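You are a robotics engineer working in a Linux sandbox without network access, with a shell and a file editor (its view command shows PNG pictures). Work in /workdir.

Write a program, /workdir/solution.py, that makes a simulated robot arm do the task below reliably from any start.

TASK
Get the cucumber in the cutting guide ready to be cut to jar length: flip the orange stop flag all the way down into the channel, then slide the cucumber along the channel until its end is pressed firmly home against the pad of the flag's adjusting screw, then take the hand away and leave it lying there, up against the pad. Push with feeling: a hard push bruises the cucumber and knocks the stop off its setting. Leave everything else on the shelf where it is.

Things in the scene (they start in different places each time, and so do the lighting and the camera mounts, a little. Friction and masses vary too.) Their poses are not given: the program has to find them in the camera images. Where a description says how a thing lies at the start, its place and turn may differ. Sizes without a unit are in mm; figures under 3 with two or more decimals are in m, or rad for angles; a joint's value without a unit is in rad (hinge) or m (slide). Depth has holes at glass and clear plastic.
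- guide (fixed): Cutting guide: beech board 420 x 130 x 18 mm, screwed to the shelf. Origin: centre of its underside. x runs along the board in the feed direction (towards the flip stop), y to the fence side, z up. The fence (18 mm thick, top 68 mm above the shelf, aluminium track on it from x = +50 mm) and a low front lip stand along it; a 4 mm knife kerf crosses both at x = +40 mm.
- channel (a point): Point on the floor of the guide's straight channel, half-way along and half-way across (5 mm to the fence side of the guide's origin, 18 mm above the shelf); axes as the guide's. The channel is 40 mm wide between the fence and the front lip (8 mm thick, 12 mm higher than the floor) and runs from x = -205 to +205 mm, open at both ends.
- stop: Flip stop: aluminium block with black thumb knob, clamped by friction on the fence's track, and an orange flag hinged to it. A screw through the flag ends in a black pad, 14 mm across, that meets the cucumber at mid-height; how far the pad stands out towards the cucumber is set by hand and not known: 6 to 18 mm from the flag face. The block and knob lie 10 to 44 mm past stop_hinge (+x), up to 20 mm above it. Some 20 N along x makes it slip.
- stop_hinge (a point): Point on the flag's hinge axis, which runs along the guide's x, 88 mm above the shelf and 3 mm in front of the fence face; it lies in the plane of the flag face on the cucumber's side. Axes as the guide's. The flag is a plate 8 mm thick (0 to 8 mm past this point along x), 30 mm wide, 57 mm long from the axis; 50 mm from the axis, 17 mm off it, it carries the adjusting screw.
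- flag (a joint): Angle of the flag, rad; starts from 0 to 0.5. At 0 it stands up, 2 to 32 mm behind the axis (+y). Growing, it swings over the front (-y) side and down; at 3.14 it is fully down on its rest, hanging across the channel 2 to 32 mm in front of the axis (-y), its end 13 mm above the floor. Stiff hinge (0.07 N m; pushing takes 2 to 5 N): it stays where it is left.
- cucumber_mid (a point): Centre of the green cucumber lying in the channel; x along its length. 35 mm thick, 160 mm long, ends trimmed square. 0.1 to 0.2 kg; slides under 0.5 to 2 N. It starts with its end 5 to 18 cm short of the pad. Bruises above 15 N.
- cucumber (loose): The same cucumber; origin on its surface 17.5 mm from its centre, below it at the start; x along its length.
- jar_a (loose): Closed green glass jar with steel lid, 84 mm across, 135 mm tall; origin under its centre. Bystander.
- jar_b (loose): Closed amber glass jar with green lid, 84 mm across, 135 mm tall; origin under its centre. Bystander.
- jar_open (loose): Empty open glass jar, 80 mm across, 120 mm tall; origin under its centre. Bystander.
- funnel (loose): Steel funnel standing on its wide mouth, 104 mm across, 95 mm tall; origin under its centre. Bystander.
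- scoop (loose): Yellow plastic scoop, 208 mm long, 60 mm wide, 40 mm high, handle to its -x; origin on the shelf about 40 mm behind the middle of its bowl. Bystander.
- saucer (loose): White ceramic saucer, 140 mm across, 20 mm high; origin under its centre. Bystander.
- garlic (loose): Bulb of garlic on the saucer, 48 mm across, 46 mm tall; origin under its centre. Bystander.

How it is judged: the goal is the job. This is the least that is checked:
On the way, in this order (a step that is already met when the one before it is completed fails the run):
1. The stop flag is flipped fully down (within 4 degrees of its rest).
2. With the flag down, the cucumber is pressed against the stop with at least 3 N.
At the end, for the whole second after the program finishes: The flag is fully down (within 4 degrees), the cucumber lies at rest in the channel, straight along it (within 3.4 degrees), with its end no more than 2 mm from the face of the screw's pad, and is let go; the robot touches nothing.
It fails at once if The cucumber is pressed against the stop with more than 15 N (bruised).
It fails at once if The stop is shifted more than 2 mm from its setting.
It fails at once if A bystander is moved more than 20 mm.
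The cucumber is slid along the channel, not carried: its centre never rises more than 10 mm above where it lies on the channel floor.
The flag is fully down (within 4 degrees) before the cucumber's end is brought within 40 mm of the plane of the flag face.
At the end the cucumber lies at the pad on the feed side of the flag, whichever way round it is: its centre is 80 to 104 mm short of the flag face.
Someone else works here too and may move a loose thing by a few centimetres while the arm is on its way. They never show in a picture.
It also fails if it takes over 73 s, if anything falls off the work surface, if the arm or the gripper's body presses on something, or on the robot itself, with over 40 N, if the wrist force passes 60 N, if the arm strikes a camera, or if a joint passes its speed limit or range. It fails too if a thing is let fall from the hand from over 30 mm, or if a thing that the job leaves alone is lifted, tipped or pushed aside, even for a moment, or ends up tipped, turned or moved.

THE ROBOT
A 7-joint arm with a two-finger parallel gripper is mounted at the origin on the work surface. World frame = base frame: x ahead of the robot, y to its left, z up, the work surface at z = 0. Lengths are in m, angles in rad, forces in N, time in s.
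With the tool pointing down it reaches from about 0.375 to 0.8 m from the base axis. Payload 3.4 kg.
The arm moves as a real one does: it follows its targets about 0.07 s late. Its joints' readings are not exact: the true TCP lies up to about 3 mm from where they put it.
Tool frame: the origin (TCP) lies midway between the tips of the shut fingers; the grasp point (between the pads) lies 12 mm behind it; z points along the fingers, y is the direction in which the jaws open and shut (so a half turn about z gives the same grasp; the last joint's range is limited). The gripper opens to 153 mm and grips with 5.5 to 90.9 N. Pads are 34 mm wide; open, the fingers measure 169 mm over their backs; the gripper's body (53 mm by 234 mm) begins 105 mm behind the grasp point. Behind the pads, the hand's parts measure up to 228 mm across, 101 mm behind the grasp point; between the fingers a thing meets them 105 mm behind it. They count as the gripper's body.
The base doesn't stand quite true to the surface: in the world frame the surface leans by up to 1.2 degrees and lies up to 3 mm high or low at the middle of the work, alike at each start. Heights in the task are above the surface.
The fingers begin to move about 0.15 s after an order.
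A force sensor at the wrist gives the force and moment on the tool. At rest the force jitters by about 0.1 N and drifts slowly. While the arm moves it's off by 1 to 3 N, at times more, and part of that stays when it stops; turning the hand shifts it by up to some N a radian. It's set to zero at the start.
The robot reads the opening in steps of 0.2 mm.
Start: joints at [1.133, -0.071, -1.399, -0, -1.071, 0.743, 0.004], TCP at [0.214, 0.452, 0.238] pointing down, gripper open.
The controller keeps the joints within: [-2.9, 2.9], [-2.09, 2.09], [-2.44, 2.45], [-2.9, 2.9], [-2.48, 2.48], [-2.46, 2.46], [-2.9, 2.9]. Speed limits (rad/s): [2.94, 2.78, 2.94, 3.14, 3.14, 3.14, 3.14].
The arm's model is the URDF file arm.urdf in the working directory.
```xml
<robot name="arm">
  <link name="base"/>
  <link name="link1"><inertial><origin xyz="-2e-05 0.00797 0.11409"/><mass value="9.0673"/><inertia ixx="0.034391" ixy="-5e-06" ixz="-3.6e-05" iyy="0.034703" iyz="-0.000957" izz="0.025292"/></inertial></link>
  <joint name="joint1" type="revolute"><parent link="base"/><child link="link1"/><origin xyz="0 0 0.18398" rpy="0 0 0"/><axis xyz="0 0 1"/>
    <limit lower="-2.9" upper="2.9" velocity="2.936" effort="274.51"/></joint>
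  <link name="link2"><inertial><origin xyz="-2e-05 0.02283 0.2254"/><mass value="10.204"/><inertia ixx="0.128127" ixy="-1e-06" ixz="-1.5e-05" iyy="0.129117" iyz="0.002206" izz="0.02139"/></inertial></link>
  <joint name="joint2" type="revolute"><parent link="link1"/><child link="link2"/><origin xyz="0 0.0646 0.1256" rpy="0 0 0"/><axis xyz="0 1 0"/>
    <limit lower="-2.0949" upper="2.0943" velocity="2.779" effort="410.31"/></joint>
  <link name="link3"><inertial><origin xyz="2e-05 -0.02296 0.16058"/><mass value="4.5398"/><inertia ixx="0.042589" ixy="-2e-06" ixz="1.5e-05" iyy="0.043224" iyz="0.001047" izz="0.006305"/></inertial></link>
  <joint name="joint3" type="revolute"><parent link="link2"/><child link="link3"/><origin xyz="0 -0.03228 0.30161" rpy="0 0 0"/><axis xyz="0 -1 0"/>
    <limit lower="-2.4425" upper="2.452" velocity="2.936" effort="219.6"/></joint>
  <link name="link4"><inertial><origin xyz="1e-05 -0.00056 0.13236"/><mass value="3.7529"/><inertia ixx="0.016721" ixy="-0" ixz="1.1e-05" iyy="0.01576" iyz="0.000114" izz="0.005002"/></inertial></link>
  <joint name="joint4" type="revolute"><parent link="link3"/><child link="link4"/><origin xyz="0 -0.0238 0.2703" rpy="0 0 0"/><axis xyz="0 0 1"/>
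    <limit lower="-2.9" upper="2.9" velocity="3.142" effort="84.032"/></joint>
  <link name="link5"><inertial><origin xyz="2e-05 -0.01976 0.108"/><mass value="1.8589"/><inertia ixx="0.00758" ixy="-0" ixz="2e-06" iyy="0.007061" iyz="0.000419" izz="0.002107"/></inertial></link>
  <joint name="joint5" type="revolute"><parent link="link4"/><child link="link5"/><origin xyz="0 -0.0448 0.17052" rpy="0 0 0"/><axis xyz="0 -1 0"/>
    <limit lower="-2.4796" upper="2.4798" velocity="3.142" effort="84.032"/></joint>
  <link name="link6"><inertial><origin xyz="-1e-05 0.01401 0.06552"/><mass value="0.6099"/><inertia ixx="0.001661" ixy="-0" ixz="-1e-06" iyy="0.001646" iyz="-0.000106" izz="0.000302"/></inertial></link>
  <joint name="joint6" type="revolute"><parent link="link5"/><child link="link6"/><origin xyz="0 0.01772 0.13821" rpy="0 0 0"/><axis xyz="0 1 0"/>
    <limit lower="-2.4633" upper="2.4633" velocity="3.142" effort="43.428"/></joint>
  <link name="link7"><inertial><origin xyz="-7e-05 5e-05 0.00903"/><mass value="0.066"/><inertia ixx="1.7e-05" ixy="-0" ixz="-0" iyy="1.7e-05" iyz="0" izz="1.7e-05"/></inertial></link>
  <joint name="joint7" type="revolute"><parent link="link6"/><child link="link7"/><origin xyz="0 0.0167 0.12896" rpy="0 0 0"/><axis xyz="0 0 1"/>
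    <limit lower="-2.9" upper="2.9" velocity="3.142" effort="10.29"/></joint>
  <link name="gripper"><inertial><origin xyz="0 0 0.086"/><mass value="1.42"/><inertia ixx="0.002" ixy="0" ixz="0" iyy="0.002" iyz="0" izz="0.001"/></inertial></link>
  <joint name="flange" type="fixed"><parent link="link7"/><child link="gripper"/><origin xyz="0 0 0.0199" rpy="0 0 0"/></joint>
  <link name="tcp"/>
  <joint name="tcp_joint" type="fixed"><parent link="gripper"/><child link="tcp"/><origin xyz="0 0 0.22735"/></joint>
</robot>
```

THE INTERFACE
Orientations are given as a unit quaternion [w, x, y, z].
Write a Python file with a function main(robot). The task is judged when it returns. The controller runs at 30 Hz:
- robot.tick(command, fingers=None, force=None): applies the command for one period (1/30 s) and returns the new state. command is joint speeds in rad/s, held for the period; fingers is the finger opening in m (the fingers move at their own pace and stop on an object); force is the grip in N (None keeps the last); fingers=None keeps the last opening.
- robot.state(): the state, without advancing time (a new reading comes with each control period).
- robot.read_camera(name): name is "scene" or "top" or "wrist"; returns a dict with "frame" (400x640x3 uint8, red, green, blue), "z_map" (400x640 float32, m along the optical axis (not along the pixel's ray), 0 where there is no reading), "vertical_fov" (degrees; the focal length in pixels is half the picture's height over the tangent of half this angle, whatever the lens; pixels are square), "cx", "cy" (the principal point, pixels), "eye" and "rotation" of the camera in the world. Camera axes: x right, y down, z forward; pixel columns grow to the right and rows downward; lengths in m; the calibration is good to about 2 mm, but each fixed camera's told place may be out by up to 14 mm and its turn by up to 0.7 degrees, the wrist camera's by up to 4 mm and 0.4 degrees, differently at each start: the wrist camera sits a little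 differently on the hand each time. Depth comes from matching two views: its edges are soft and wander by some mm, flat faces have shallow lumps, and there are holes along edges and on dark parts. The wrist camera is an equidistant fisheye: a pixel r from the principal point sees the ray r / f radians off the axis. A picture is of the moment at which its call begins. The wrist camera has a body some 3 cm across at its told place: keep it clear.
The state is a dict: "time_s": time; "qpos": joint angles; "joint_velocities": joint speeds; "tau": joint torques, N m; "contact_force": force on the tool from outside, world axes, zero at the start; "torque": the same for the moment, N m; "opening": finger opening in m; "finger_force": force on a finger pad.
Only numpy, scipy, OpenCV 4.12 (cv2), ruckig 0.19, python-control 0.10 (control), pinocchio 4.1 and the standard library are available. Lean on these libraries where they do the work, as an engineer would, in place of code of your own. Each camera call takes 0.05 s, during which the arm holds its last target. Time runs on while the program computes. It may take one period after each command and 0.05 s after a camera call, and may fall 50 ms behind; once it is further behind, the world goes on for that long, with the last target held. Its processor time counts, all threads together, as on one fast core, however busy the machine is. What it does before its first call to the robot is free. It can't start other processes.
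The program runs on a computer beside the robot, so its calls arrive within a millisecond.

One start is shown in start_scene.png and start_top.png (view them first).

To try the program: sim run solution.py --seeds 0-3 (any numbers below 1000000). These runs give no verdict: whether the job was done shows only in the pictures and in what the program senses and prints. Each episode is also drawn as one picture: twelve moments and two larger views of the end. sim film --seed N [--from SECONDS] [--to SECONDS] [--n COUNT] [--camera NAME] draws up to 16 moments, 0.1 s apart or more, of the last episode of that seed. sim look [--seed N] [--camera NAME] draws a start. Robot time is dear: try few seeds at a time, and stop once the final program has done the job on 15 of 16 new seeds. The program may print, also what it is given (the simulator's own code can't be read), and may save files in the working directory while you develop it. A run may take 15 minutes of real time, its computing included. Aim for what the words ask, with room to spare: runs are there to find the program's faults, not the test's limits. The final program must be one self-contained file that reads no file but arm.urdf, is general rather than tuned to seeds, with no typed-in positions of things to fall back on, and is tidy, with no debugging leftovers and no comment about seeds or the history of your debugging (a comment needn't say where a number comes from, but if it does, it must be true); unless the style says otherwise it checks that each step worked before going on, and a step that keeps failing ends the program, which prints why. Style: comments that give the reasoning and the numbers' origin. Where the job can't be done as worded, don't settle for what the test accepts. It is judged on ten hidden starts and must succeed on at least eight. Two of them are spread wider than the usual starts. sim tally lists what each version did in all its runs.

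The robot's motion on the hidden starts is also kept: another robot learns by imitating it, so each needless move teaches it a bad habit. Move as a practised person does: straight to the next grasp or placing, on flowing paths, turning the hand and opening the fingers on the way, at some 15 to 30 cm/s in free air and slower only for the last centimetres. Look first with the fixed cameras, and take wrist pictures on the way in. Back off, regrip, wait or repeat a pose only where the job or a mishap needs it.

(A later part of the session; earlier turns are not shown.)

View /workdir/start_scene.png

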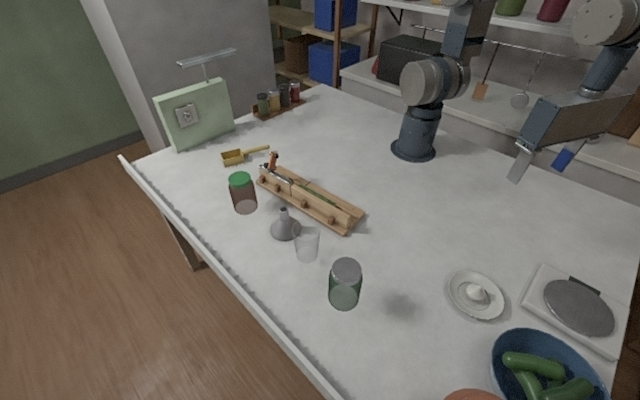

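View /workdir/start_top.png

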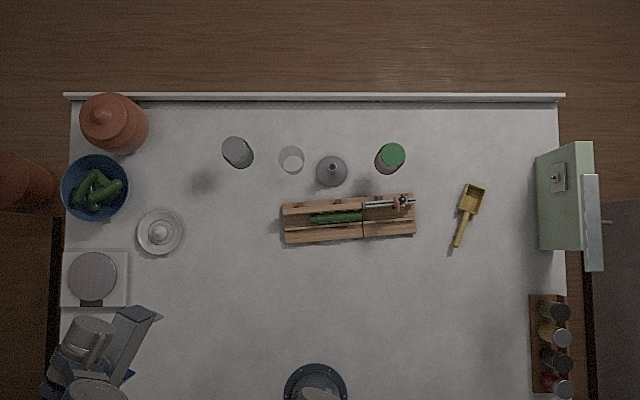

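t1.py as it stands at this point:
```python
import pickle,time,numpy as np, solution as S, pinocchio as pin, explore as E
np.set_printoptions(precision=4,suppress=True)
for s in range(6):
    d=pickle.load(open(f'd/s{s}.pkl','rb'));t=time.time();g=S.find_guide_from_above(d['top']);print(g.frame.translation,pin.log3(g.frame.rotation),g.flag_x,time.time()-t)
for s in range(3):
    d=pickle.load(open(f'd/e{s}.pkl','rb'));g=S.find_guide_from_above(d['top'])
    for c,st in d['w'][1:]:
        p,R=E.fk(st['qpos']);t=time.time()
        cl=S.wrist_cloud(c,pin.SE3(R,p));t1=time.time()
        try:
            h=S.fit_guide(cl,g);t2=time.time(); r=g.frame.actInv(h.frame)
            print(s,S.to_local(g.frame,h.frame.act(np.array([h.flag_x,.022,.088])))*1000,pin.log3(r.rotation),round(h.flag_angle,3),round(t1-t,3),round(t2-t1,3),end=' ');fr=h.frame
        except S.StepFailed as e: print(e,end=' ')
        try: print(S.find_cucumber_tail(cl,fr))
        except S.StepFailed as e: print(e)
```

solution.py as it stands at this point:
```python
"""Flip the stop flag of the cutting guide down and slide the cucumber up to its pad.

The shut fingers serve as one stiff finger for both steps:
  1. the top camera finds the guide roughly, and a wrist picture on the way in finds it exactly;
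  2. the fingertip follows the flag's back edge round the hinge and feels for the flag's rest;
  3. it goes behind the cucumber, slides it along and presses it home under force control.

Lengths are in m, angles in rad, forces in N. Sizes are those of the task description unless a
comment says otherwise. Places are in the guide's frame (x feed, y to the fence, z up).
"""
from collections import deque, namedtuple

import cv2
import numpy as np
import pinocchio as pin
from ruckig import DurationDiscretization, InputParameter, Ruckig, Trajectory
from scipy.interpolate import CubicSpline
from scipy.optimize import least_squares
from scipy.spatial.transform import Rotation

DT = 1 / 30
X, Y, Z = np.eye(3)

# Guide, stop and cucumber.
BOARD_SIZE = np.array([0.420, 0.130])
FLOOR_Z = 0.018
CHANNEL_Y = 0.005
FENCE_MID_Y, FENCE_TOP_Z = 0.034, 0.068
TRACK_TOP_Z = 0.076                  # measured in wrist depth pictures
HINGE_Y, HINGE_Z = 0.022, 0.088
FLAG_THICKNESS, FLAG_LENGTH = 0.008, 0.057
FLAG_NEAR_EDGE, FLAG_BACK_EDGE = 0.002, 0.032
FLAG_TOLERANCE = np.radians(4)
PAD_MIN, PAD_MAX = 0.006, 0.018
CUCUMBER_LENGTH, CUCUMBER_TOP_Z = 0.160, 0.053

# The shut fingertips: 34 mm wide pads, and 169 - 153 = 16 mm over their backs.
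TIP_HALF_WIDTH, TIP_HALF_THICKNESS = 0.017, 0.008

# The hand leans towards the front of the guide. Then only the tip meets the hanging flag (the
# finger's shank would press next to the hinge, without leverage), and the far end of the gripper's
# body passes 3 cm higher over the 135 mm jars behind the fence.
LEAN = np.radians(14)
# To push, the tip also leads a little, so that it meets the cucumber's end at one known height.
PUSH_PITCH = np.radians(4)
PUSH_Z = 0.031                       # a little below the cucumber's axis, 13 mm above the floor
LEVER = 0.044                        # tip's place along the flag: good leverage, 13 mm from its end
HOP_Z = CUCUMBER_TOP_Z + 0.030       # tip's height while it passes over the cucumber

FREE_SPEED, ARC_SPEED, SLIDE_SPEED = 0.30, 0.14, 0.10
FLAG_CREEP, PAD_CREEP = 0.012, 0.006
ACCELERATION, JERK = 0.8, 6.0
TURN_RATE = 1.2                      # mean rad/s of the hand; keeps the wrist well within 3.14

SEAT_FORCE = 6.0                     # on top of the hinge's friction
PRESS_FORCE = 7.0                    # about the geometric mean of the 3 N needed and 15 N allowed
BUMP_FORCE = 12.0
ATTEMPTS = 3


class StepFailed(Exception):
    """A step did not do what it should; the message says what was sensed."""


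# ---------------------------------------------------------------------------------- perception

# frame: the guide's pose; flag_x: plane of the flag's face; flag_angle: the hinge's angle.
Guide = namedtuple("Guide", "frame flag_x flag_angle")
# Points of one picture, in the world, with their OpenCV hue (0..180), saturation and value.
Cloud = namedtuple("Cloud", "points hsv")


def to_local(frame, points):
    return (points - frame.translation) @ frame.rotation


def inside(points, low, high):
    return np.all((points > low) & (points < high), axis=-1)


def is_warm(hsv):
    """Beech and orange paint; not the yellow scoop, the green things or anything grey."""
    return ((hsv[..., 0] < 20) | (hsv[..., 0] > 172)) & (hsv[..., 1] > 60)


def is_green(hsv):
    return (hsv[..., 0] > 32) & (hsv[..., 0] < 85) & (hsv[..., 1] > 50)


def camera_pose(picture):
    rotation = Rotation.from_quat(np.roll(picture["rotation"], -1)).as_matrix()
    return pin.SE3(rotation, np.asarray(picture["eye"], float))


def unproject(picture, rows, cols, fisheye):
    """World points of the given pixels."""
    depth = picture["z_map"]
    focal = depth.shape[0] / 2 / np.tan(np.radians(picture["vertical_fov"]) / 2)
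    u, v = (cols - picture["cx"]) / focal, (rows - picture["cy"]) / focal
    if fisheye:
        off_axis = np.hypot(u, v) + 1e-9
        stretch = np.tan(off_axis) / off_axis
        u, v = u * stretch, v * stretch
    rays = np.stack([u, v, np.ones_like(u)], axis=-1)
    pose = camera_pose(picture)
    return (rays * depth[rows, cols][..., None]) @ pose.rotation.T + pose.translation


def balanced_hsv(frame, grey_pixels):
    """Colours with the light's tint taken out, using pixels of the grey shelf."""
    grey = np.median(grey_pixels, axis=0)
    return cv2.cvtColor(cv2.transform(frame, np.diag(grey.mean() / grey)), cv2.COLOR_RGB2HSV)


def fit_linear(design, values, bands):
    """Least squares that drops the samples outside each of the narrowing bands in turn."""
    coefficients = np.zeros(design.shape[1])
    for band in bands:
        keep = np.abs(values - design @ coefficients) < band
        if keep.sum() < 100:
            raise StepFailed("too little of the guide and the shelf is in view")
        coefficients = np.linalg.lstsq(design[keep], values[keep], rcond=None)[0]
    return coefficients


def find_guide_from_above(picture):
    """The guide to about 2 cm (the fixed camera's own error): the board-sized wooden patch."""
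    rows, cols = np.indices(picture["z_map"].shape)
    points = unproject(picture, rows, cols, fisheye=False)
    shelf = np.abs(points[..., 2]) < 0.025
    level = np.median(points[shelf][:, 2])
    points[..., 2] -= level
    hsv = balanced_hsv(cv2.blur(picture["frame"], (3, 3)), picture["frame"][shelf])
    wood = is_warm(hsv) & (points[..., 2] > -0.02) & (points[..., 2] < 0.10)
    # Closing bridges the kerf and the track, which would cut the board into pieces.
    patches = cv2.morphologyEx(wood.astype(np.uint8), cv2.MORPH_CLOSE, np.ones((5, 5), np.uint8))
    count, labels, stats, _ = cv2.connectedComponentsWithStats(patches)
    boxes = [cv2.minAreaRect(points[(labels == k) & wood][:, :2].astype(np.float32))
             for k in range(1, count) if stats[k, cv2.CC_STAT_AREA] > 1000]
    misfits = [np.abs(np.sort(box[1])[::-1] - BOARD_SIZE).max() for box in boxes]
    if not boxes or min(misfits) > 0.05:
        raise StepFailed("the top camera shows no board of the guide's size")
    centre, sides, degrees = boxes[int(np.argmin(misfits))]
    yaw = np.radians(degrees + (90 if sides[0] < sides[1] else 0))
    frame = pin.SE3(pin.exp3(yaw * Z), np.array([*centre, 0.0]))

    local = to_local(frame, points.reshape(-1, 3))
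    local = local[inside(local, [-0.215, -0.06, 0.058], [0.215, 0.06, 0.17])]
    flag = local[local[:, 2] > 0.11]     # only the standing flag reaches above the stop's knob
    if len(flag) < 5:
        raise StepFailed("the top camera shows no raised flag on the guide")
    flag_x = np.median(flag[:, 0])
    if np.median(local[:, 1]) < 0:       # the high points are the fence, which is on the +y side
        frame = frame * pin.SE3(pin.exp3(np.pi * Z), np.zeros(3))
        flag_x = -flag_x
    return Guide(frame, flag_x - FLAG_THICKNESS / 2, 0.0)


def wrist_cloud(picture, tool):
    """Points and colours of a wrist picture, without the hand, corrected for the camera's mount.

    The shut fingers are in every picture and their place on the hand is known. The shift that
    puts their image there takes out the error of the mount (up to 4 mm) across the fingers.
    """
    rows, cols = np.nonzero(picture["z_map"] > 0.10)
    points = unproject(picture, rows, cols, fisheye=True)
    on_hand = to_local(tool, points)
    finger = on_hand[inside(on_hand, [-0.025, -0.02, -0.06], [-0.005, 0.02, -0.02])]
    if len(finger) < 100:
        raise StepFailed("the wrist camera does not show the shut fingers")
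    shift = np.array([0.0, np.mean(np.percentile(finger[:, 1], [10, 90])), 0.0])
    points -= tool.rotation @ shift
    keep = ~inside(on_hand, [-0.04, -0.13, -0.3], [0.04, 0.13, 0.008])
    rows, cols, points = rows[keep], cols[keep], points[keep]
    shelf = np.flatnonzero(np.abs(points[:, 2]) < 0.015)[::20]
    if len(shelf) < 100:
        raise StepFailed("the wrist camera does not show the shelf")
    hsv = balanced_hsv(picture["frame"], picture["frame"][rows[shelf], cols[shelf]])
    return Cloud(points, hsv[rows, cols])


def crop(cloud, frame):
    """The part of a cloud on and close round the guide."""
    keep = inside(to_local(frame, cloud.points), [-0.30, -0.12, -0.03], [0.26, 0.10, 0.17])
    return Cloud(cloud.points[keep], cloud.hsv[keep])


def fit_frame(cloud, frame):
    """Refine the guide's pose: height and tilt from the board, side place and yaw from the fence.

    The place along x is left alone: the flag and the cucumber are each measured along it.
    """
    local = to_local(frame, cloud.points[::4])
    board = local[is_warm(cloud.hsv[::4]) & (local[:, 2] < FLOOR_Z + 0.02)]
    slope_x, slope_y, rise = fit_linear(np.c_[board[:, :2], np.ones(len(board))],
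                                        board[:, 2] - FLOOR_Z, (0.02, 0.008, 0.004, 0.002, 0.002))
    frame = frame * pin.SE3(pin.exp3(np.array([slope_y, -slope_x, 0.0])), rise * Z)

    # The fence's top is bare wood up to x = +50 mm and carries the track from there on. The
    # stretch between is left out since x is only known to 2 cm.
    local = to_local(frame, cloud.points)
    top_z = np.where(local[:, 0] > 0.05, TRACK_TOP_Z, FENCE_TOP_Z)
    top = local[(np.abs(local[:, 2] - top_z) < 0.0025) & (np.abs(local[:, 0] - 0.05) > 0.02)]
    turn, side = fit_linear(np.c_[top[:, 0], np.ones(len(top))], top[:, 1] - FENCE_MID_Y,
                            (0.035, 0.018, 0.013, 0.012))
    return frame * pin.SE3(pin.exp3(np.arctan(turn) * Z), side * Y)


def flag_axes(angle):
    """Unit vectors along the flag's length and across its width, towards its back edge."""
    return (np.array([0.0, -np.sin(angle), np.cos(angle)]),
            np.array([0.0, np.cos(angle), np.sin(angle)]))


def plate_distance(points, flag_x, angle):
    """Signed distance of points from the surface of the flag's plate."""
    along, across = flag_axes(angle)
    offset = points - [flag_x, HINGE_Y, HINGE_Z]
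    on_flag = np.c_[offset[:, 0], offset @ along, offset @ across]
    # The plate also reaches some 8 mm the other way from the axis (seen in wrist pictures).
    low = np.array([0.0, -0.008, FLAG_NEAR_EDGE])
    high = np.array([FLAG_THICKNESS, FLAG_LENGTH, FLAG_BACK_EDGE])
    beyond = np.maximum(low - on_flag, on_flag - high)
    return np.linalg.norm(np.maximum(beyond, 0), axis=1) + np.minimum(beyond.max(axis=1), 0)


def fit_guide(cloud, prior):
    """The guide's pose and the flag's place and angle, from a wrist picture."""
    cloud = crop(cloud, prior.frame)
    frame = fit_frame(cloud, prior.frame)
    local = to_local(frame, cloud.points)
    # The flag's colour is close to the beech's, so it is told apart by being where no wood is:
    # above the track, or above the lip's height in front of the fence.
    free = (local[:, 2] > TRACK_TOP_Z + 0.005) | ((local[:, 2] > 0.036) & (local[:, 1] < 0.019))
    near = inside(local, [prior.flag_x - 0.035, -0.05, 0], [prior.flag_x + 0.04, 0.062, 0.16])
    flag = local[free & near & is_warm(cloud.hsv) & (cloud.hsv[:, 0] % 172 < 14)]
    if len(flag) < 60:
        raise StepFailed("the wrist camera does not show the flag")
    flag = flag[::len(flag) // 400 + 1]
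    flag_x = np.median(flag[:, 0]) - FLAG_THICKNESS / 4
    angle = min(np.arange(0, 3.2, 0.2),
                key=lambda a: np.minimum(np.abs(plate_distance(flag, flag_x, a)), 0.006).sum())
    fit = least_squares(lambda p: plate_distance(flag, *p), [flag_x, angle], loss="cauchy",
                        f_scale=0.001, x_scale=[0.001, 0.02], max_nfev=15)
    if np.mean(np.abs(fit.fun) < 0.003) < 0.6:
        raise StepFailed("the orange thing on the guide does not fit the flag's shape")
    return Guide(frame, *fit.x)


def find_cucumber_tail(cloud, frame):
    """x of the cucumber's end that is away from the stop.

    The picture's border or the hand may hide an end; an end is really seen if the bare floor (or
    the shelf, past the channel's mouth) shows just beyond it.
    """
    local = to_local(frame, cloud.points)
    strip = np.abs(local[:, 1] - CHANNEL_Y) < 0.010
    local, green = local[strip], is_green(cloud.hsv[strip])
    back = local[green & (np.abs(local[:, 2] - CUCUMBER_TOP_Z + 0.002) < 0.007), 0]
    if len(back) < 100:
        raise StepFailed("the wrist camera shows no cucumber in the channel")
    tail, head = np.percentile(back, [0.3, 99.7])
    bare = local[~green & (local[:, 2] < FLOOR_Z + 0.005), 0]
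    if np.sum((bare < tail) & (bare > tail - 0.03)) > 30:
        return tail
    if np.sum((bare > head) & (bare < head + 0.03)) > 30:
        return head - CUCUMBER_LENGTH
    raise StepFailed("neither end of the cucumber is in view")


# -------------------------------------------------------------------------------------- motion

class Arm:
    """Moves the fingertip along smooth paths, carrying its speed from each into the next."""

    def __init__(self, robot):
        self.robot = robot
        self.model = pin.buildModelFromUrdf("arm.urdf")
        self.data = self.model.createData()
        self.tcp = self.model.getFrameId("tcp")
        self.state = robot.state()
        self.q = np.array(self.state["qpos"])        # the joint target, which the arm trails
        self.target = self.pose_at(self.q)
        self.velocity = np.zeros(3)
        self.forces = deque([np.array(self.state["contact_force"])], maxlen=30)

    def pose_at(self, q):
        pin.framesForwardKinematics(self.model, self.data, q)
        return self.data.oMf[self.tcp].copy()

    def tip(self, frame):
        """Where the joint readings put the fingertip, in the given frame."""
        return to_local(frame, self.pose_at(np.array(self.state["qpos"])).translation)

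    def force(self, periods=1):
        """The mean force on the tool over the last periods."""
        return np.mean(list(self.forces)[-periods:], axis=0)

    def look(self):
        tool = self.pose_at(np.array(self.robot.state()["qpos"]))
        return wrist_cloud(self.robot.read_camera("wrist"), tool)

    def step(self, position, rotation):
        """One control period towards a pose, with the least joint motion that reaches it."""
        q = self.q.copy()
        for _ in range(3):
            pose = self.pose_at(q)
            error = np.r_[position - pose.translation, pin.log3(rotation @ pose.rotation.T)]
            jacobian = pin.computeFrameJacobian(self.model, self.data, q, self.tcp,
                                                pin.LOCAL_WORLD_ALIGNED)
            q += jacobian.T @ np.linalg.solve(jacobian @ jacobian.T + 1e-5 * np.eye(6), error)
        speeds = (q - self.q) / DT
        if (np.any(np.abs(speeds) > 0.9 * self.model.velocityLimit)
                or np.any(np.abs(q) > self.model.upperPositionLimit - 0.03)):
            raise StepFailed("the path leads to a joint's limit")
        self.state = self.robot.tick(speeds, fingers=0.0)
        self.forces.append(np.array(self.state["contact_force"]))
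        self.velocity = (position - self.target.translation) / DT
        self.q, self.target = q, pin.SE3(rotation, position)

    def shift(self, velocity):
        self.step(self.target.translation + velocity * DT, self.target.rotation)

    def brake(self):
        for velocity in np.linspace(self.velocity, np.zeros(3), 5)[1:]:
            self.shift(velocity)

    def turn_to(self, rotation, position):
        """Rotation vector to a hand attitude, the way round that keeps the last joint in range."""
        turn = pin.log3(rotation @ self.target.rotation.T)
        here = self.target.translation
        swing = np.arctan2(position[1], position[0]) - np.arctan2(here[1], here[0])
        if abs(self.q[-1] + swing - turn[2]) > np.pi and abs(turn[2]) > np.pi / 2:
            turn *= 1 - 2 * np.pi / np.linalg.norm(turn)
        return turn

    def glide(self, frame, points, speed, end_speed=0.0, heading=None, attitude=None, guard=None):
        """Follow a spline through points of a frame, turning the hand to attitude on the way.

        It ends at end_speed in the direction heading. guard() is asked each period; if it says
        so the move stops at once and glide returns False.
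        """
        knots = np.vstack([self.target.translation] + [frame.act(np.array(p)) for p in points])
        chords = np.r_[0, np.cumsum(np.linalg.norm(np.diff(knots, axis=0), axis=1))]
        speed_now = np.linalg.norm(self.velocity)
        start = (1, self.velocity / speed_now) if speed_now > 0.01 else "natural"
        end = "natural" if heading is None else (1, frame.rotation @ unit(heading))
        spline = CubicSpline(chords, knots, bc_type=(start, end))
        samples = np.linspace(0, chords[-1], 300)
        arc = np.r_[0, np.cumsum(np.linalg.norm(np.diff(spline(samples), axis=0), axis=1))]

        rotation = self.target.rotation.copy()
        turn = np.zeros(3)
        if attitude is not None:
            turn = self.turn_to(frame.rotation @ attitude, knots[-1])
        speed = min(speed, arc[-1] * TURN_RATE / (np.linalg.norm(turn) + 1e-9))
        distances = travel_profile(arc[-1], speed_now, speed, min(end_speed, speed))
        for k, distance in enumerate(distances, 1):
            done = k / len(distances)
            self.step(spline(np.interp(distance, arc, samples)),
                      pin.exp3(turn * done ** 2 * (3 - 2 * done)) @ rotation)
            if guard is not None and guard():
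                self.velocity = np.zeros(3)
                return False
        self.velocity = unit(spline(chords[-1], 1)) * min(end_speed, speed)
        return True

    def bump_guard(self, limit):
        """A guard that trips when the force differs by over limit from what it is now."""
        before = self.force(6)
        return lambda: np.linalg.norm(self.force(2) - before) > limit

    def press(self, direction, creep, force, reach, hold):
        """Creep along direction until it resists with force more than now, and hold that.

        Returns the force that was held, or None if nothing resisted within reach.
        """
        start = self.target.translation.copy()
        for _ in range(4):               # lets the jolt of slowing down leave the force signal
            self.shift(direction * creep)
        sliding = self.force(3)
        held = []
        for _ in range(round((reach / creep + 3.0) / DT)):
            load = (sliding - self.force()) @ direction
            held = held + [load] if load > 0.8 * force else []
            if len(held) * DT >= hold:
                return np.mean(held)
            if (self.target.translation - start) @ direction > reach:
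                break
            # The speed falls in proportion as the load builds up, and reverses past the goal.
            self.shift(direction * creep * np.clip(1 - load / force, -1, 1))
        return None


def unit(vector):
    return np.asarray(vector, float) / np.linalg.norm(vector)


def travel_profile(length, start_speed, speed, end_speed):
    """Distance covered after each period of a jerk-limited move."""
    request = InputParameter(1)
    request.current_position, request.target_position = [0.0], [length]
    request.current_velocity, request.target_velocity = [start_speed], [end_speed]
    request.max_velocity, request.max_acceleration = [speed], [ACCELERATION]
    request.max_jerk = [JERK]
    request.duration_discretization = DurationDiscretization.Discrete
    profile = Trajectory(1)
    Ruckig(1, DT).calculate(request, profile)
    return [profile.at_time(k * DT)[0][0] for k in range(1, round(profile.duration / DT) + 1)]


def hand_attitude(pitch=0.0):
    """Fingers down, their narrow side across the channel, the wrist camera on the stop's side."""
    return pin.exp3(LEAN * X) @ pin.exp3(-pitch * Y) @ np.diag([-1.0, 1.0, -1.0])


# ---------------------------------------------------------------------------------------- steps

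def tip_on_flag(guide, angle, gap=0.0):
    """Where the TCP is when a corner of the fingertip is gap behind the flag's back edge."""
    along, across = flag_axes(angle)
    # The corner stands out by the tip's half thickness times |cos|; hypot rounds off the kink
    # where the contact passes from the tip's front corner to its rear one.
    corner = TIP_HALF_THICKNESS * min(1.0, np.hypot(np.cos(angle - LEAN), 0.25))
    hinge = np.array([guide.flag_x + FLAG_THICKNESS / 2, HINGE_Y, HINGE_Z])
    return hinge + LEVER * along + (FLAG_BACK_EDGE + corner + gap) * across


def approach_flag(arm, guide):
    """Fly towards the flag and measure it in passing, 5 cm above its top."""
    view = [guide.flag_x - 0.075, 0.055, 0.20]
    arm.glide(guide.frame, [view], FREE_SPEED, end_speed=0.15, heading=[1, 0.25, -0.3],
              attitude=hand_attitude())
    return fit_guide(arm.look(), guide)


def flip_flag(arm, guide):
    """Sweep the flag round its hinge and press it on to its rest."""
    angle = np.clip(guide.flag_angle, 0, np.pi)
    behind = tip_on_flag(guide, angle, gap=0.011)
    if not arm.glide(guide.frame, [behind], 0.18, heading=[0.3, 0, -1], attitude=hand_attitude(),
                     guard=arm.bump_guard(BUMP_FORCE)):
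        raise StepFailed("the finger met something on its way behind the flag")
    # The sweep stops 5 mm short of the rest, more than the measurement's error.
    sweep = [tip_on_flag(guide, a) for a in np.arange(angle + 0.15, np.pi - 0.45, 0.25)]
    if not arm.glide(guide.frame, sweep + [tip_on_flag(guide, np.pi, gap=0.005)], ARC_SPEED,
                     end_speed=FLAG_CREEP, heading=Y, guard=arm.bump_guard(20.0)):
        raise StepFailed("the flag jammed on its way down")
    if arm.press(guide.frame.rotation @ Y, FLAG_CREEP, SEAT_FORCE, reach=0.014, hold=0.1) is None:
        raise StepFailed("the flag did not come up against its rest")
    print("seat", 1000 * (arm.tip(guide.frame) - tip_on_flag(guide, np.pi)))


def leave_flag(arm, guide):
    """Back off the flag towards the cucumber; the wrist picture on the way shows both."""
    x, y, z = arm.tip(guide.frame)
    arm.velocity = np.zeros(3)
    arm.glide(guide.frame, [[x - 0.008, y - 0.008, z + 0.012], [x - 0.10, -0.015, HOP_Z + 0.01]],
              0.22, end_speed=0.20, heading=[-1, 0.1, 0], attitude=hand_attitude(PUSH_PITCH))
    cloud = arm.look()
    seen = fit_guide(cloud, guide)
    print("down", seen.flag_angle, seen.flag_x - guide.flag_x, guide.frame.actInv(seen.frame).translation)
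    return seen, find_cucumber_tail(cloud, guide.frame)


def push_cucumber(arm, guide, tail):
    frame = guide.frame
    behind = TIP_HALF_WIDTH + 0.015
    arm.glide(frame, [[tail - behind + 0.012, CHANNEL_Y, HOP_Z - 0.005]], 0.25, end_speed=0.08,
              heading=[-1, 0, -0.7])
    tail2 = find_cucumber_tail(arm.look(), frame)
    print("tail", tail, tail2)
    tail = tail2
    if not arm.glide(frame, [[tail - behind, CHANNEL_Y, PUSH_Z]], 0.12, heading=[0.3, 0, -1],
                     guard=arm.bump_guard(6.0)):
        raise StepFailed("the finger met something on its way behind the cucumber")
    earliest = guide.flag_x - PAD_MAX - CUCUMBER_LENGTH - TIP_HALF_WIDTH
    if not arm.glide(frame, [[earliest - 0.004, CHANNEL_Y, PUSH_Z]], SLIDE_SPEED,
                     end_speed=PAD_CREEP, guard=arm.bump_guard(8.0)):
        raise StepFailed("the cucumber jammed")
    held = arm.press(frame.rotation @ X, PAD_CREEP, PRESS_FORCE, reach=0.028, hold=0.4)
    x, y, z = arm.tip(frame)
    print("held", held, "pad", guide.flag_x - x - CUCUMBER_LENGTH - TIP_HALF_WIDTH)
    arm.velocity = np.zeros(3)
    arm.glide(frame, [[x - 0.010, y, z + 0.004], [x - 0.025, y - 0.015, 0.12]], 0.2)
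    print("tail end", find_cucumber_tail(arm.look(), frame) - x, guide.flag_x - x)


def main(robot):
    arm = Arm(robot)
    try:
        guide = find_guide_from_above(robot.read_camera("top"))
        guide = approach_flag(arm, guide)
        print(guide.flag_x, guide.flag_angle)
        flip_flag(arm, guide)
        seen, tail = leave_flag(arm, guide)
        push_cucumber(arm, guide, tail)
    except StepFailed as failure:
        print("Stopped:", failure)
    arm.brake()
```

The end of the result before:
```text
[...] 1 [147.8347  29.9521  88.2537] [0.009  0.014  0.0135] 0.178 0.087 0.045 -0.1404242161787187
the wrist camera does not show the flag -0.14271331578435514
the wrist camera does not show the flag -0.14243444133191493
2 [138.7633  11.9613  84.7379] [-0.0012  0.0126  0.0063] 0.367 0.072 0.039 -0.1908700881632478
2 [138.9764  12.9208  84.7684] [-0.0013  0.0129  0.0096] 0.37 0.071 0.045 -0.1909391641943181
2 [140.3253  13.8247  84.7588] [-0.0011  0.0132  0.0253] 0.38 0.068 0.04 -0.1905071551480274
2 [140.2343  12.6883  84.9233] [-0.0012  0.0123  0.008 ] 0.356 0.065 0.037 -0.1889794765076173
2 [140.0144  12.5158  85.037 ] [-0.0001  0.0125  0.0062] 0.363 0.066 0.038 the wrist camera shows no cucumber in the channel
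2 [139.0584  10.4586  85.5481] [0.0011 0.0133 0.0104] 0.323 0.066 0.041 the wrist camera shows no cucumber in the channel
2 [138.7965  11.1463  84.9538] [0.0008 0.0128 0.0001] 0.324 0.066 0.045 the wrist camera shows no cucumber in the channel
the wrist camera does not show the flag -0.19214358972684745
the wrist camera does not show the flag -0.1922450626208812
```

```bash
cd /workdir; cat > ed1.py <<'E'
s=open('solution.py').read()
a=s.index('# frame: the guide'); b=s.index('def flag_axes')
new='''# frame: the guide's pose; flag_x: plane of the flag's face; flag_angle: the hinge's angle.
Guide = namedtuple("Guide", "frame flag_x flag_angle")
# World points of one picture, their OpenCV hue (0..180), saturation and value, and the viewpoint.
Cloud = namedtuple("Cloud", "points hsv eye")


def to_local(frame, points):
    """An image or a list of world points, in the given frame."""
    local = cv2.transform(points.reshape(1, -1, 3), frame.inverse().homogeneous[:3])
    return local.reshape(points.shape)


def inside(points, low, high):
    return cv2.inRange(points.reshape(1, -1, 3), low, high).reshape(points.shape[:-1]) > 0


def is_warm(hsv):
    """Beech and orange paint; not the yellow scoop, the green things or anything grey."""
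    return ((hsv[..., 0] < 20) | (hsv[..., 0] > 172)) & (hsv[..., 1] > 60)


def is_green(hsv):
    return (hsv[..., 0] > 32) & (hsv[..., 0] < 85) & (hsv[..., 1] > 50)


@cache
def pixel_rays(shape, vertical_fov, cx, cy, fisheye):
    """Each pixel's ray in camera axes, scaled to a depth of 1."""
    focal = np.float32(shape[0] / 2 / np.tan(np.radians(vertical_fov) / 2))
    rows, cols = np.indices(shape, np.float32)
    u, v = (cols - cx) / focal, (rows - cy) / focal
    if fisheye:
        off_axis = np.sqrt(u * u + v * v) + 1e-6
        stretch = np.tan(off_axis) / off_axis
        u, v = u * stretch, v * stretch
    return cv2.merge([u, v, np.ones_like(u)])


def unproject(picture, fisheye):
    """The image of world points; a pixel without depth lands on the camera, out of harm's way."""
    depth = picture["z_map"]
    rays = pixel_rays(depth.shape, *(float(picture[k]) for k in ("vertical_fov", "cx", "cy")),
                      fisheye)
    rotation = Rotation.from_quat(np.roll(picture["rotation"], -1)).as_matrix()
    return cv2.transform(rays * cv2.merge([depth] * 3), np.c_[rotation, picture["eye"]])


def shelf_sample(points, colours):
    """The shelf's height, and the colour gains that make it grey and so undo the light's tint."""
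    heights, colours = points[::8, ::8, 2], colours[::8, ::8]
    shelf = np.abs(heights) < 0.025
    if shelf.sum() < 100:
        raise StepFailed("the camera does not show the shelf")
    grey = np.median(colours[shelf], axis=0)
    return np.median(heights[shelf]), np.diag(grey.mean() / grey)


def find_guide_from_above(picture):
    """The guide to about 2 cm (the fixed camera's own error): the board-sized wooden patch."""
    points = unproject(picture, fisheye=False)
    level, gains = shelf_sample(points, picture["frame"])
    points[..., 2] -= level
    hsv = cv2.cvtColor(cv2.transform(cv2.blur(picture["frame"], (3, 3)), gains), cv2.COLOR_RGB2HSV)
    wood = is_warm(hsv) & (points[..., 2] > -0.02) & (points[..., 2] < 0.10)
    # Closing bridges the kerf and the track, which would cut the board into pieces.
    patches = cv2.morphologyEx(wood.astype(np.uint8), cv2.MORPH_CLOSE, np.ones((5, 5), np.uint8))
    count, labels, stats, _ = cv2.connectedComponentsWithStats(patches)
    boxes = [cv2.minAreaRect(points[(labels == k) & wood][:, :2].copy())
             for k in range(1, count) if stats[k, cv2.CC_STAT_AREA] > 1000]
    misfits = [np.abs(np.sort(box[1])[::-1] - BOARD_SIZE).max() for box in boxes]
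    if not boxes or min(misfits) > 0.05:
        raise StepFailed("the top camera shows no board of the guide's size")
    centre, sides, degrees = boxes[int(np.argmin(misfits))]
    yaw = np.radians(degrees + (90 if sides[0] < sides[1] else 0))
    frame = pin.SE3(pin.exp3(yaw * Z), np.array([*centre, 0.0]))

    local = to_local(frame, points)
    high = local[inside(local, (-0.215, -0.06, 0.058), (0.215, 0.06, 0.17))]
    flag = high[high[:, 2] > 0.11]       # only the standing flag reaches above the stop's knob
    if len(flag) < 5:
        raise StepFailed("the top camera shows no raised flag on the guide")
    flag_x = float(np.median(flag[:, 0]))
    if np.median(high[:, 1]) < 0:        # most high points are the fence, which is on the +y side
        frame = frame * pin.SE3(pin.exp3(np.pi * Z), np.zeros(3))
        flag_x = -flag_x
    return Guide(frame, flag_x - FLAG_THICKNESS / 2, 0.0)


def wrist_cloud(picture, tool, frame):
    """What a wrist picture shows of the guide at frame, corrected for the camera's mount.

    The shut fingers are in every picture and their place on the hand is known. The shift that
    centres their image there takes out the mount's error (up to 4 mm) across the channel.
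    """
    points = unproject(picture, fisheye=True)
    on_hand = to_local(tool, points)
    fingers = on_hand[inside(on_hand, (-0.025, -0.02, -0.06), (-0.005, 0.02, -0.02))]
    if len(fingers) < 100:
        raise StepFailed("the wrist camera does not show the shut fingers")
    shift = tool.rotation @ Y * np.mean(np.percentile(fingers[:, 1], [10, 90]))
    keep = (inside(to_local(frame, points), (-0.30, -0.11, -0.03), (0.26, 0.10, 0.17))
            & ~inside(on_hand, (-0.04, -0.13, -0.3), (0.04, 0.13, 0.008)))
    if keep.sum() < 2000:
        raise StepFailed("the wrist camera does not show the guide")
    keep = np.flatnonzero(keep)
    colours = picture["frame"].reshape(-1, 3).take(keep, axis=0)[None]
    gains = shelf_sample(points, picture["frame"])[1]
    hsv = cv2.cvtColor(cv2.transform(colours, gains), cv2.COLOR_RGB2HSV)[0]
    return Cloud(points.reshape(-1, 3).take(keep, axis=0) - shift, hsv, picture["eye"] - shift)


def fit_frame(cloud, frame):
    """Refine the guide's pose: height and tilt from the board's top, y and yaw from its edge.

    The place along x is left alone: the flag and the cucumber are each measured along it.
    """
    wood = cloud.points[is_warm(cloud.hsv)]
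    if len(wood) < 2000:
        raise StepFailed("the wrist camera shows too little of the board")
    sample = to_local(frame, wood[::10])
    design, heights = np.c_[sample[:, :2], np.ones(len(sample))], sample[:, 2] - FLOOR_Z
    plane = np.zeros(3)
    for band in (0.02, 0.008, 0.004, 0.002, 0.002):      # narrowing sheds the fence and the lip
        keep = np.abs(heights - design @ plane) < band
        plane = np.linalg.lstsq(design[keep], heights[keep], rcond=None)[0]
    frame = frame * pin.SE3(pin.exp3(np.array([plane[1], -plane[0], 0.0])), plane[2] * Z)

    # Depth wanders at edges but colour does not, so each wood pixel is slid along its ray on to
    # the board's plane. The foremost one in each centimetre of x then lies on the front edge.
    local, eye = to_local(frame, wood), frame.actInv(cloud.eye)
    local = local[inside(local, (-0.18, -0.10, 0.002), (0.18, -0.035, FLOOR_Z + 0.005))]
    flat = eye + (local - eye) * ((eye[2] - FLOOR_Z) / (eye[2] - local[:, 2:]))
    slices = np.round(flat[:, 0], 2)
    xs = np.unique(slices)
    if len(xs) < 8:
        raise StepFailed("the wrist camera shows too little of the board's front edge")
    ys = np.array([flat[slices == x, 1].min() for x in xs]) + BOARD_SIZE[1] / 2
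    slope, side = siegelslopes(ys, xs)
    if np.median(np.abs(ys - side - slope * xs)) > 0.002:
        raise StepFailed("the board's front edge does not look straight")
    return frame * pin.SE3(pin.exp3(np.arctan(slope) * Z), side * Y)


'''
s=s[:a]+new+s[b:]
s=s.replace("    cloud = crop(cloud, prior.frame)\n","")
s=s.replace("inside(local, [prior.flag_x - 0.035, -0.05, 0], [prior.flag_x + 0.04, 0.062, 0.16])","inside(local, (prior.flag_x - 0.035, -0.05, 0), (prior.flag_x + 0.04, 0.062, 0.16))")
s=s.replace("namedtuple\n\nimport cv2","namedtuple\nfrom functools import cache\n\nimport cv2").replace("import Rotation\n","import Rotation\nfrom scipy.stats import siegelslopes\n")
s=s.replace("return to_local(frame, self.pose_at(np.array(self.state[\"qpos\"])).translation)","return frame.actInv(self.pose_at(np.array(self.state[\"qpos\"])).translation)")
s=s.replace("def look(self):","def look(self, frame):").replace('"wrist"), tool)','"wrist"), tool, frame)').replace("arm.look(), frame","arm.look(frame), frame").replace("arm.look()","arm.look(guide.frame)")
open('solution.py','w').write(s)
E
python3 ed1.py; sed -i 's/pin.SE3(R,p))/pin.SE3(R,p),g.frame)/' t1.py; OMP_NUM_THREADS=1 python3 t1.py
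```

```text
[ 0.4281 -0.0089  0.    ] [ 0.      0.     -1.8212] 0.14915084159374237 0.06760764122009277
[0.5322 0.018  0.    ] [ 0.     -0.     -1.3465] 0.13190037822723388 0.03553485870361328
[ 0.4868 -0.1032  0.    ] [ 0.      0.     -1.7746] 0.14129608190059662 0.04250216484069824
[ 0.5434 -0.0851  0.    ] [ 0.     -0.     -1.5475] 0.12127304887771606 0.030222415924072266
[0.6052 0.0996 0.    ] [ 0.      0.     -1.7913] 0.14891126072406768 0.02636265754699707
[ 0.4973 -0.0086  0.    ] [ 0.      0.     -1.6869] 0.11996467477083206 0.02750706672668457
0 [147.3272  24.0565  86.2488] [0.0072 0.0163 0.0224] 0.496 0.067 0.023 -0.1349245218594366
0 [148.1776  24.6069  86.358 ] [0.0077 0.0163 0.0164] 0.5 0.038 0.019 -0.13416609120529055
0 [147.8585  25.3     86.491 ] [0.0074 0.0145 0.0209] 0.509 0.022 0.027 -0.13389722539036547
0 [148.4899  24.7477  86.529 ] [0.0078 0.0148 0.0178] 0.517 0.013 0.019 -0.13275173117120648
0 [149.0863  24.0165  86.6291] [ 0.0075  0.0148 -0.027 ] 0.494 0.013 0.021 the wrist camera shows no cucumber in the channel
0 [147.7321  22.8863  87.9849] [0.0076 0.0154 0.0178] 0.491 0.013 0.022 the wrist camera shows no cucumber in the channel
0 [147.606   23.1419  87.105 ] [0.0088 0.0158 0.0188] 0.479 0.013 0.023 -0.133612549637703
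the wrist camera does not show the flag -0.1275127848107243
the wrist camera does not show the flag -0.1300459442629601
1 [146.6416  39.5733  87.7648] [0.0091 0.0162 0.029 ] 0.387 0.013 0.021 -0.14199186222507434
1 [147.5119  46.7768  88.0579] [0.0092 0.0146 0.0582] 0.539 0.015 0.03 -0.14179871960233864
1 [147.9852  48.034   88.1005] [0.0084 0.0141 0.0625] 0.565 0.013 0.031 -0.1411509694722763
1 [148.7773  37.8615  87.9513] [0.008  0.015  0.0192] 0.325 0.013 0.029 -0.14050302370872692
1 [149.4193  37.3553  88.0686] [ 0.008   0.0147 -0.0133] 0.281 0.013 0.025 -0.1396669442058069
1 [147.6601  34.3316  89.0104] [ 0.0104  0.0126 -0.0031] 0.289 0.013 0.028 the wrist camera shows no cucumber in the channel
1 [147.0427  45.0986  88.4026] [0.0099 0.0137 0.0652] 0.565 0.013 0.026 -0.14072754227799994
the wrist camera does not show the flag -0.143317404127463
the wrist camera does not show the flag -0.1427793287365398
2 [138.7857  13.407   84.7129] [-0.0021  0.0122  0.0016] 0.4 0.027 0.031 -0.19073039133025493
2 [138.9401  15.9478  84.7112] [-0.0022  0.0134  0.0145] 0.432 0.015 0.02 -0.19092705576232075
2 [140.2075  17.3369  84.6382] [-0.0013  0.0141  0.0194] 0.45 0.015 0.019 -0.1905043196200859
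2 [139.8991  17.9462  84.9619] [-0.0006  0.0125  0.0259] 0.464 0.012 0.024 -0.18938139650823058
2 [139.8441  16.4795  85.081 ] [0.0018 0.013  0.0205] 0.44 0.014 0.02 the wrist camera shows no cucumber in the channel
2 [139.0084  15.2709  85.4999] [0.001  0.0139 0.0035] 0.435 0.012 0.019 the wrist camera shows no cucumber in the channel
2 [138.7673  15.9536  84.9597] [-0.0001  0.0129  0.0196] 0.423 0.013 0.025 the wrist camera shows no cucumber in the channel
the wrist camera does not show the flag -0.192153905935121
the wrist camera does not show the flag -0.19225076022904572
```

```bash
cd /workdir; cat > t2.py <<'E'
import pickle,numpy as np, solution as S, cv2
rows=[]
for s in range(3):
    d=pickle.load(open(f'd/e{s}.pkl','rb'));c=d['w'][3][0]
    P=S.unproject(c,True);g=S.shelf_sample(P,c['frame'])[1];f=cv2.transform(c['frame'],g);h=cv2.cvtColor(f,cv2.COLOR_RGB2HSV)
    sl=np.s_[10:280,250:420]
    cm=lambda a,k:cv2.applyColorMap(np.clip(a*float(k),0,255).astype('u1'),cv2.COLORMAP_TURBO)
    rows.append(np.hstack([f[sl][...,::-1],cm(h[sl][...,0],8),cm(h[sl][...,1],2),cv2.cvtColor(S.is_warm(h[sl]).astype('u1')*255,cv2.COLOR_GRAY2BGR)]))
    print(h[150,365:390].tolist())
cv2.imwrite('m.png',cv2.resize(np.vstack(rows),None,fx=2,fy=2,interpolation=cv2.INTER_NEAREST))
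E
python3 t2.py
```

View /workdir/m.png

```text
[[12, 77, 146], [12, 74, 152], [11, 71, 158], [12, 68, 165], [11, 70, 163], [12, 71, 158], [11, 73, 158], [11, 74, 155], [11, 78, 150], [11, 80, 144], [12, 82, 143], [12, 81, 145], [11, 79, 149], [12, 78, 151], [11, 71, 150], [11, 63, 150], [12, 59, 135], [11, 34, 148], [9, 17, 151], [6, 9, 145], [0, 5, 146], [150, 2, 158], [165, 3, 157], [0, 2, 155], [0, 3, 154]]
[[16, 92, 78], [16, 95, 78], [16, 99, 75], [16, 95, 78], [16, 94, 76], [16, 98, 70], [16, 97, 63], [17, 71, 72], [25, 9, 170], [30, 2, 167], [90, 3, 165], [100, 5, 166], [96, 7, 179], [96, 7, 183], [96, 7, 182], [96, 7, 179], [100, 8, 183], [95, 8, 181], [100, 8, 190], [99, 9, 197], [103, 9, 192], [99, 9, 191], [101, 10, 200], [98, 10, 200], [101, 10, 197]]
[[16, 69, 171], [16, 71, 165], [16, 71, 168], [16, 76, 161], [16, 72, 166], [16, 68, 180], [16, 69, 177], [17, 73, 172], [16, 74, 169], [16, 69, 180], [16, 72, 178], [16, 72, 176], [16, 74, 173], [16, 74, 172], [16, 74, 172], [16, 74, 175], [16, 73, 174], [16, 81, 160], [16, 79, 165], [16, 79, 165], [15, 74, 169], [16, 68, 173], [16, 58, 177], [16, 58, 146], [17, 36, 148]]
```

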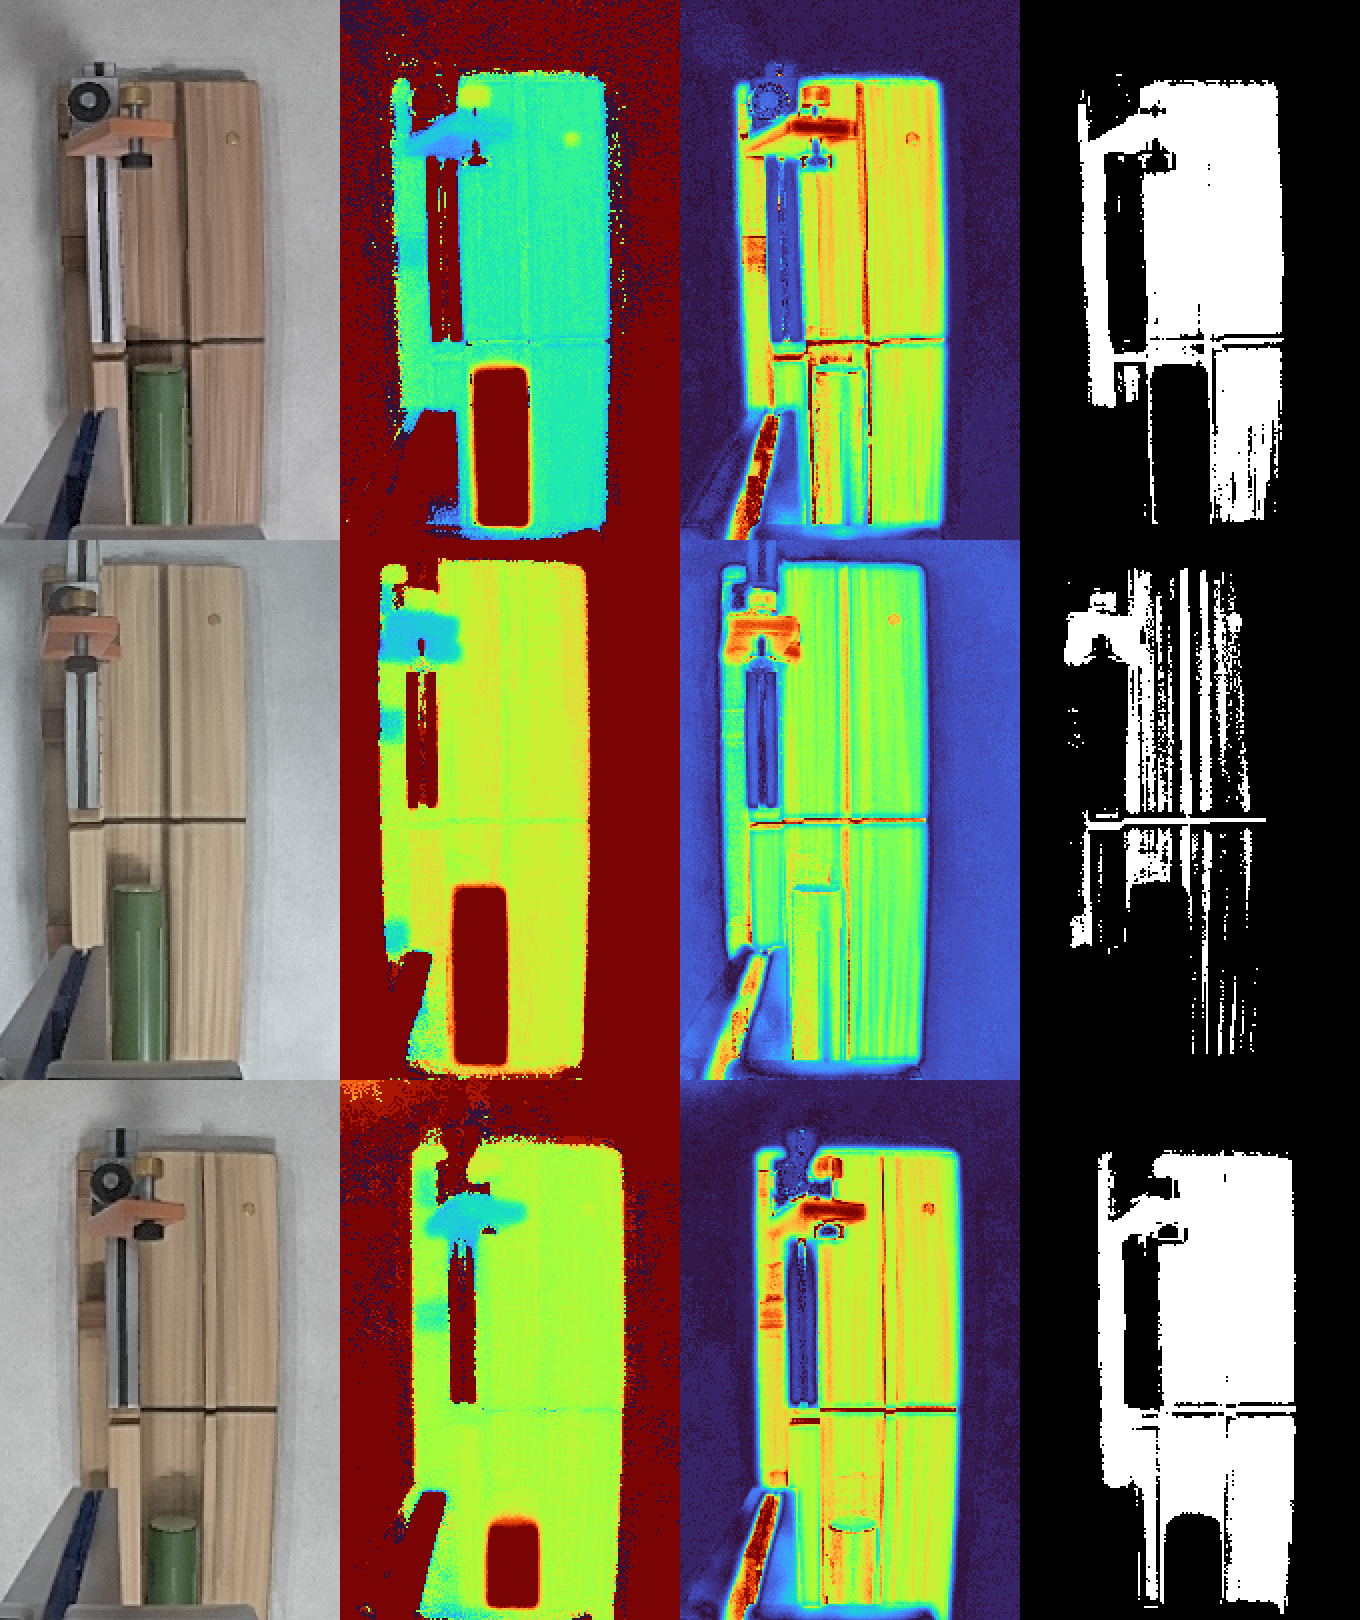

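```bash
cd /workdir; cat > ed2.py <<'E'
s=open('solution.py').read()
s=s.replace('''    """Beech and orange paint; not the yellow scoop, the green things or anything grey."""
    return ((hsv[..., 0] < 20) | (hsv[..., 0] > 172)) & (hsv[..., 1] > 60)''','''    """Beech (hue 11 to 17, saturation 55 and up in the pictures) and the redder flag."""
    return ((hsv[..., 0] < 23) | (hsv[..., 0] > 172)) & (hsv[..., 1] > 32)''')
s=s.replace("(hsv[..., 0] < 85) & (hsv[..., 1] > 50)","(hsv[..., 0] < 85) & (hsv[..., 1] > 32)")
s=s.replace(" & (cloud.hsv[:, 0] % 172 < 14)]","]")
open('solution.py','w').write(s)
E
python3 ed2.py; cat >> t1.py <<'E'
        L=S.to_local(fr,cl.points);m=(abs(L[:,2]-.009)<.003)&(abs(L[:,1]+.065)<.015)&(abs(L[:,0])<.18);print('      depth edge',np.polyfit(L[m,0]-.14,L[m,1]+.065,1)*1000, 'fence',np.percentile(L[(abs(L[:,2]-.076)<.004)&(L[:,0]>.075)&(L[:,0]<.11),1],[5,95]).mean() if 1*((abs(L[:,2]-.076)<.004)&(L[:,0]>.075)&(L[:,0]<.11)).sum() else 0)
E
OMP_NUM_THREADS=1 python3 t1.py
```

```text
[ 0.4281 -0.0086  0.    ] [ 0.      0.     -1.8239] 0.14936886048316955 0.05033993721008301
[0.532  0.0183 0.    ] [ 0.     -0.     -1.3463] 0.13225134527683258 0.03960418701171875
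[ 0.4862 -0.1032  0.    ] [ 0.      0.     -1.7744] 0.14119383013248443 0.03527235984802246
[ 0.5437 -0.0864  0.    ] [ 0.     -0.     -1.5372] 0.12025149977207183 0.10560178756713867
[0.6061 0.0995 0.    ] [ 0.      0.     -1.7915] 0.14899610793590545 0.03325080871582031
[ 0.4959 -0.0079  0.    ] [ 0.      0.     -1.6939] 0.12028321689367294 0.04028439521789551
0 [147.6069  22.6553  86.1298] [0.0049 0.0164 0.0253] 0.457 0.019 0.021 -0.13425335340955843
      depth edge [-1.4688 -1.0624] fence 0.03314259111965151
0 [148.5875  23.4482  86.305 ] [0.0067 0.0161 0.0239] 0.468 0.012 0.021 -0.13370902077023658
      depth edge [ 2.3879 -1.6127] fence 0.03374003975218238
0 [148.2774  24.1177  86.3469] [0.0061 0.0152 0.0246] 0.478 0.027 0.023 -0.13296871568824956
      depth edge [12.8775 -1.2493] fence 0.03278330741410725
0 [148.8682  23.4835  86.4313] [0.0068 0.0151 0.0247] 0.482 0.042 0.026 -0.1323548685411811
      depth edge [ 2.5343 -2.3871] fence 0.03400006906623772
0 [149.1322  22.9491  86.6053] [0.0087 0.0148 0.0242] 0.464 0.02 0.024 -0.13194242435290301
      depth edge [-1.8471 -2.4618] fence 0.032963496544952786
the orange thing on the guide does not fit the flag's shape the wrist camera shows no cucumber in the channel
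      depth edge [ 0.0655 -1.0937] fence 0.03155183664534691
the orange thing on the guide does not fit the flag's shape -0.13287066943397574
      depth edge [ 2.696  -0.7182] fence 0.032759190685986296
the wrist camera does not show the flag -0.12981482462531407
      depth edge [ 1.04   -0.0077] fence 0
the wrist camera does not show the flag -0.13089645708377923
      depth edge [3.0232 0.2821] fence 0
1 [146.9238  32.5535  87.6875] [0.0076 0.0154 0.013 ] 0.196 0.013 0.024 -0.1412434305955572
      depth edge [ 4.0625 -0.8232] fence 0.032614902665629365
1 [148.1637  32.6458  87.924 ] [0.0095 0.0151 0.013 ] 0.194 0.015 0.03 -0.14049028000972272
      depth edge [ 1.0427 -1.4831] fence 0.03209169083906431
1 [148.7467  33.7228  87.8914] [0.0081 0.014  0.014 ] 0.217 0.015 0.024 -0.1402225446297297
      depth edge [ 4.3696 -2.1754] fence 0.03156220497172754
1 [149.2651  32.122   87.9822] [0.0079 0.0144 0.0118] 0.215 0.016 0.024 -0.14007174627661237
      depth edge [ 0.4775 -2.0092] fence 0.03205872681282439
1 [150.2919  31.7169  88.0406] [0.0091 0.0147 0.0139] 0.225 0.016 0.036 -0.1381545745983883
      depth edge [ 3.5308 -2.3894] fence 0.03296102763974927
the orange thing on the guide does not fit the flag's shape the wrist camera shows no cucumber in the channel
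      depth edge [ 9.3334 -1.3254] fence 0.03132468217486184
1 [148.0922  31.4971  88.2728] [0.0089 0.0139 0.0074] 0.201 0.017 0.023 -0.13969625301540223
      depth edge [ 1.0475 -0.6844] fence 0.031702591907618205
the wrist camera does not show the flag -0.14234158575089922
      depth edge [10.2823  2.0244] fence 0
the wrist camera does not show the flag -0.142188056832078
      depth edge [8.2685 1.4947] fence 0
2 [138.7126  12.8142  84.7185] [-0.0008  0.0129  0.004 ] 0.372 0.036 0.065 -0.19042155487904183
      depth edge [ 5.6454 -0.8135] fence 0.03356799280645456
2 [138.9924  14.0509  84.7063] [-0.0016  0.013   0.0074] 0.38 0.1 0.022 -0.19096667914934407
      depth edge [ 3.3051 -1.8133] fence 0.033186062448865516
2 [140.0619  14.6711  84.5928] [-0.0017  0.0145  0.0091] 0.385 0.019 0.021 -0.19053044327736615
      depth edge [ 0.0336 -2.0515] fence 0.03338997321828144
the orange thing on the guide does not fit the flag's shape -0.18905380562161864
      depth edge [-2.4781 -2.7211] fence 0.03279977150951838
2 [140.0662  13.534   84.9828] [-0.0008  0.0128  0.0071] 0.375 0.018 0.031 the wrist camera shows no cucumber in the channel
      depth edge [ 2.8844 -1.7113] fence 0.03346319874222142
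the orange thing on the guide does not fit the flag's shape the wrist camera shows no cucumber in the channel
      depth edge [17.3614 -0.571 ] fence 0.03229027134152393
the orange thing on the guide does not fit the flag's shape the wrist camera shows no cucumber in the channel
      depth edge [ 3.885  -0.3332] fence 0.03261709628295018
the wrist camera does not show the flag -0.19224424280839555
      depth edge [-0.5929 -0.005 ] fence 0
the wrist camera does not show the flag -0.1923186897898047
      depth edge [1.7074 0.1169] fence 0
```

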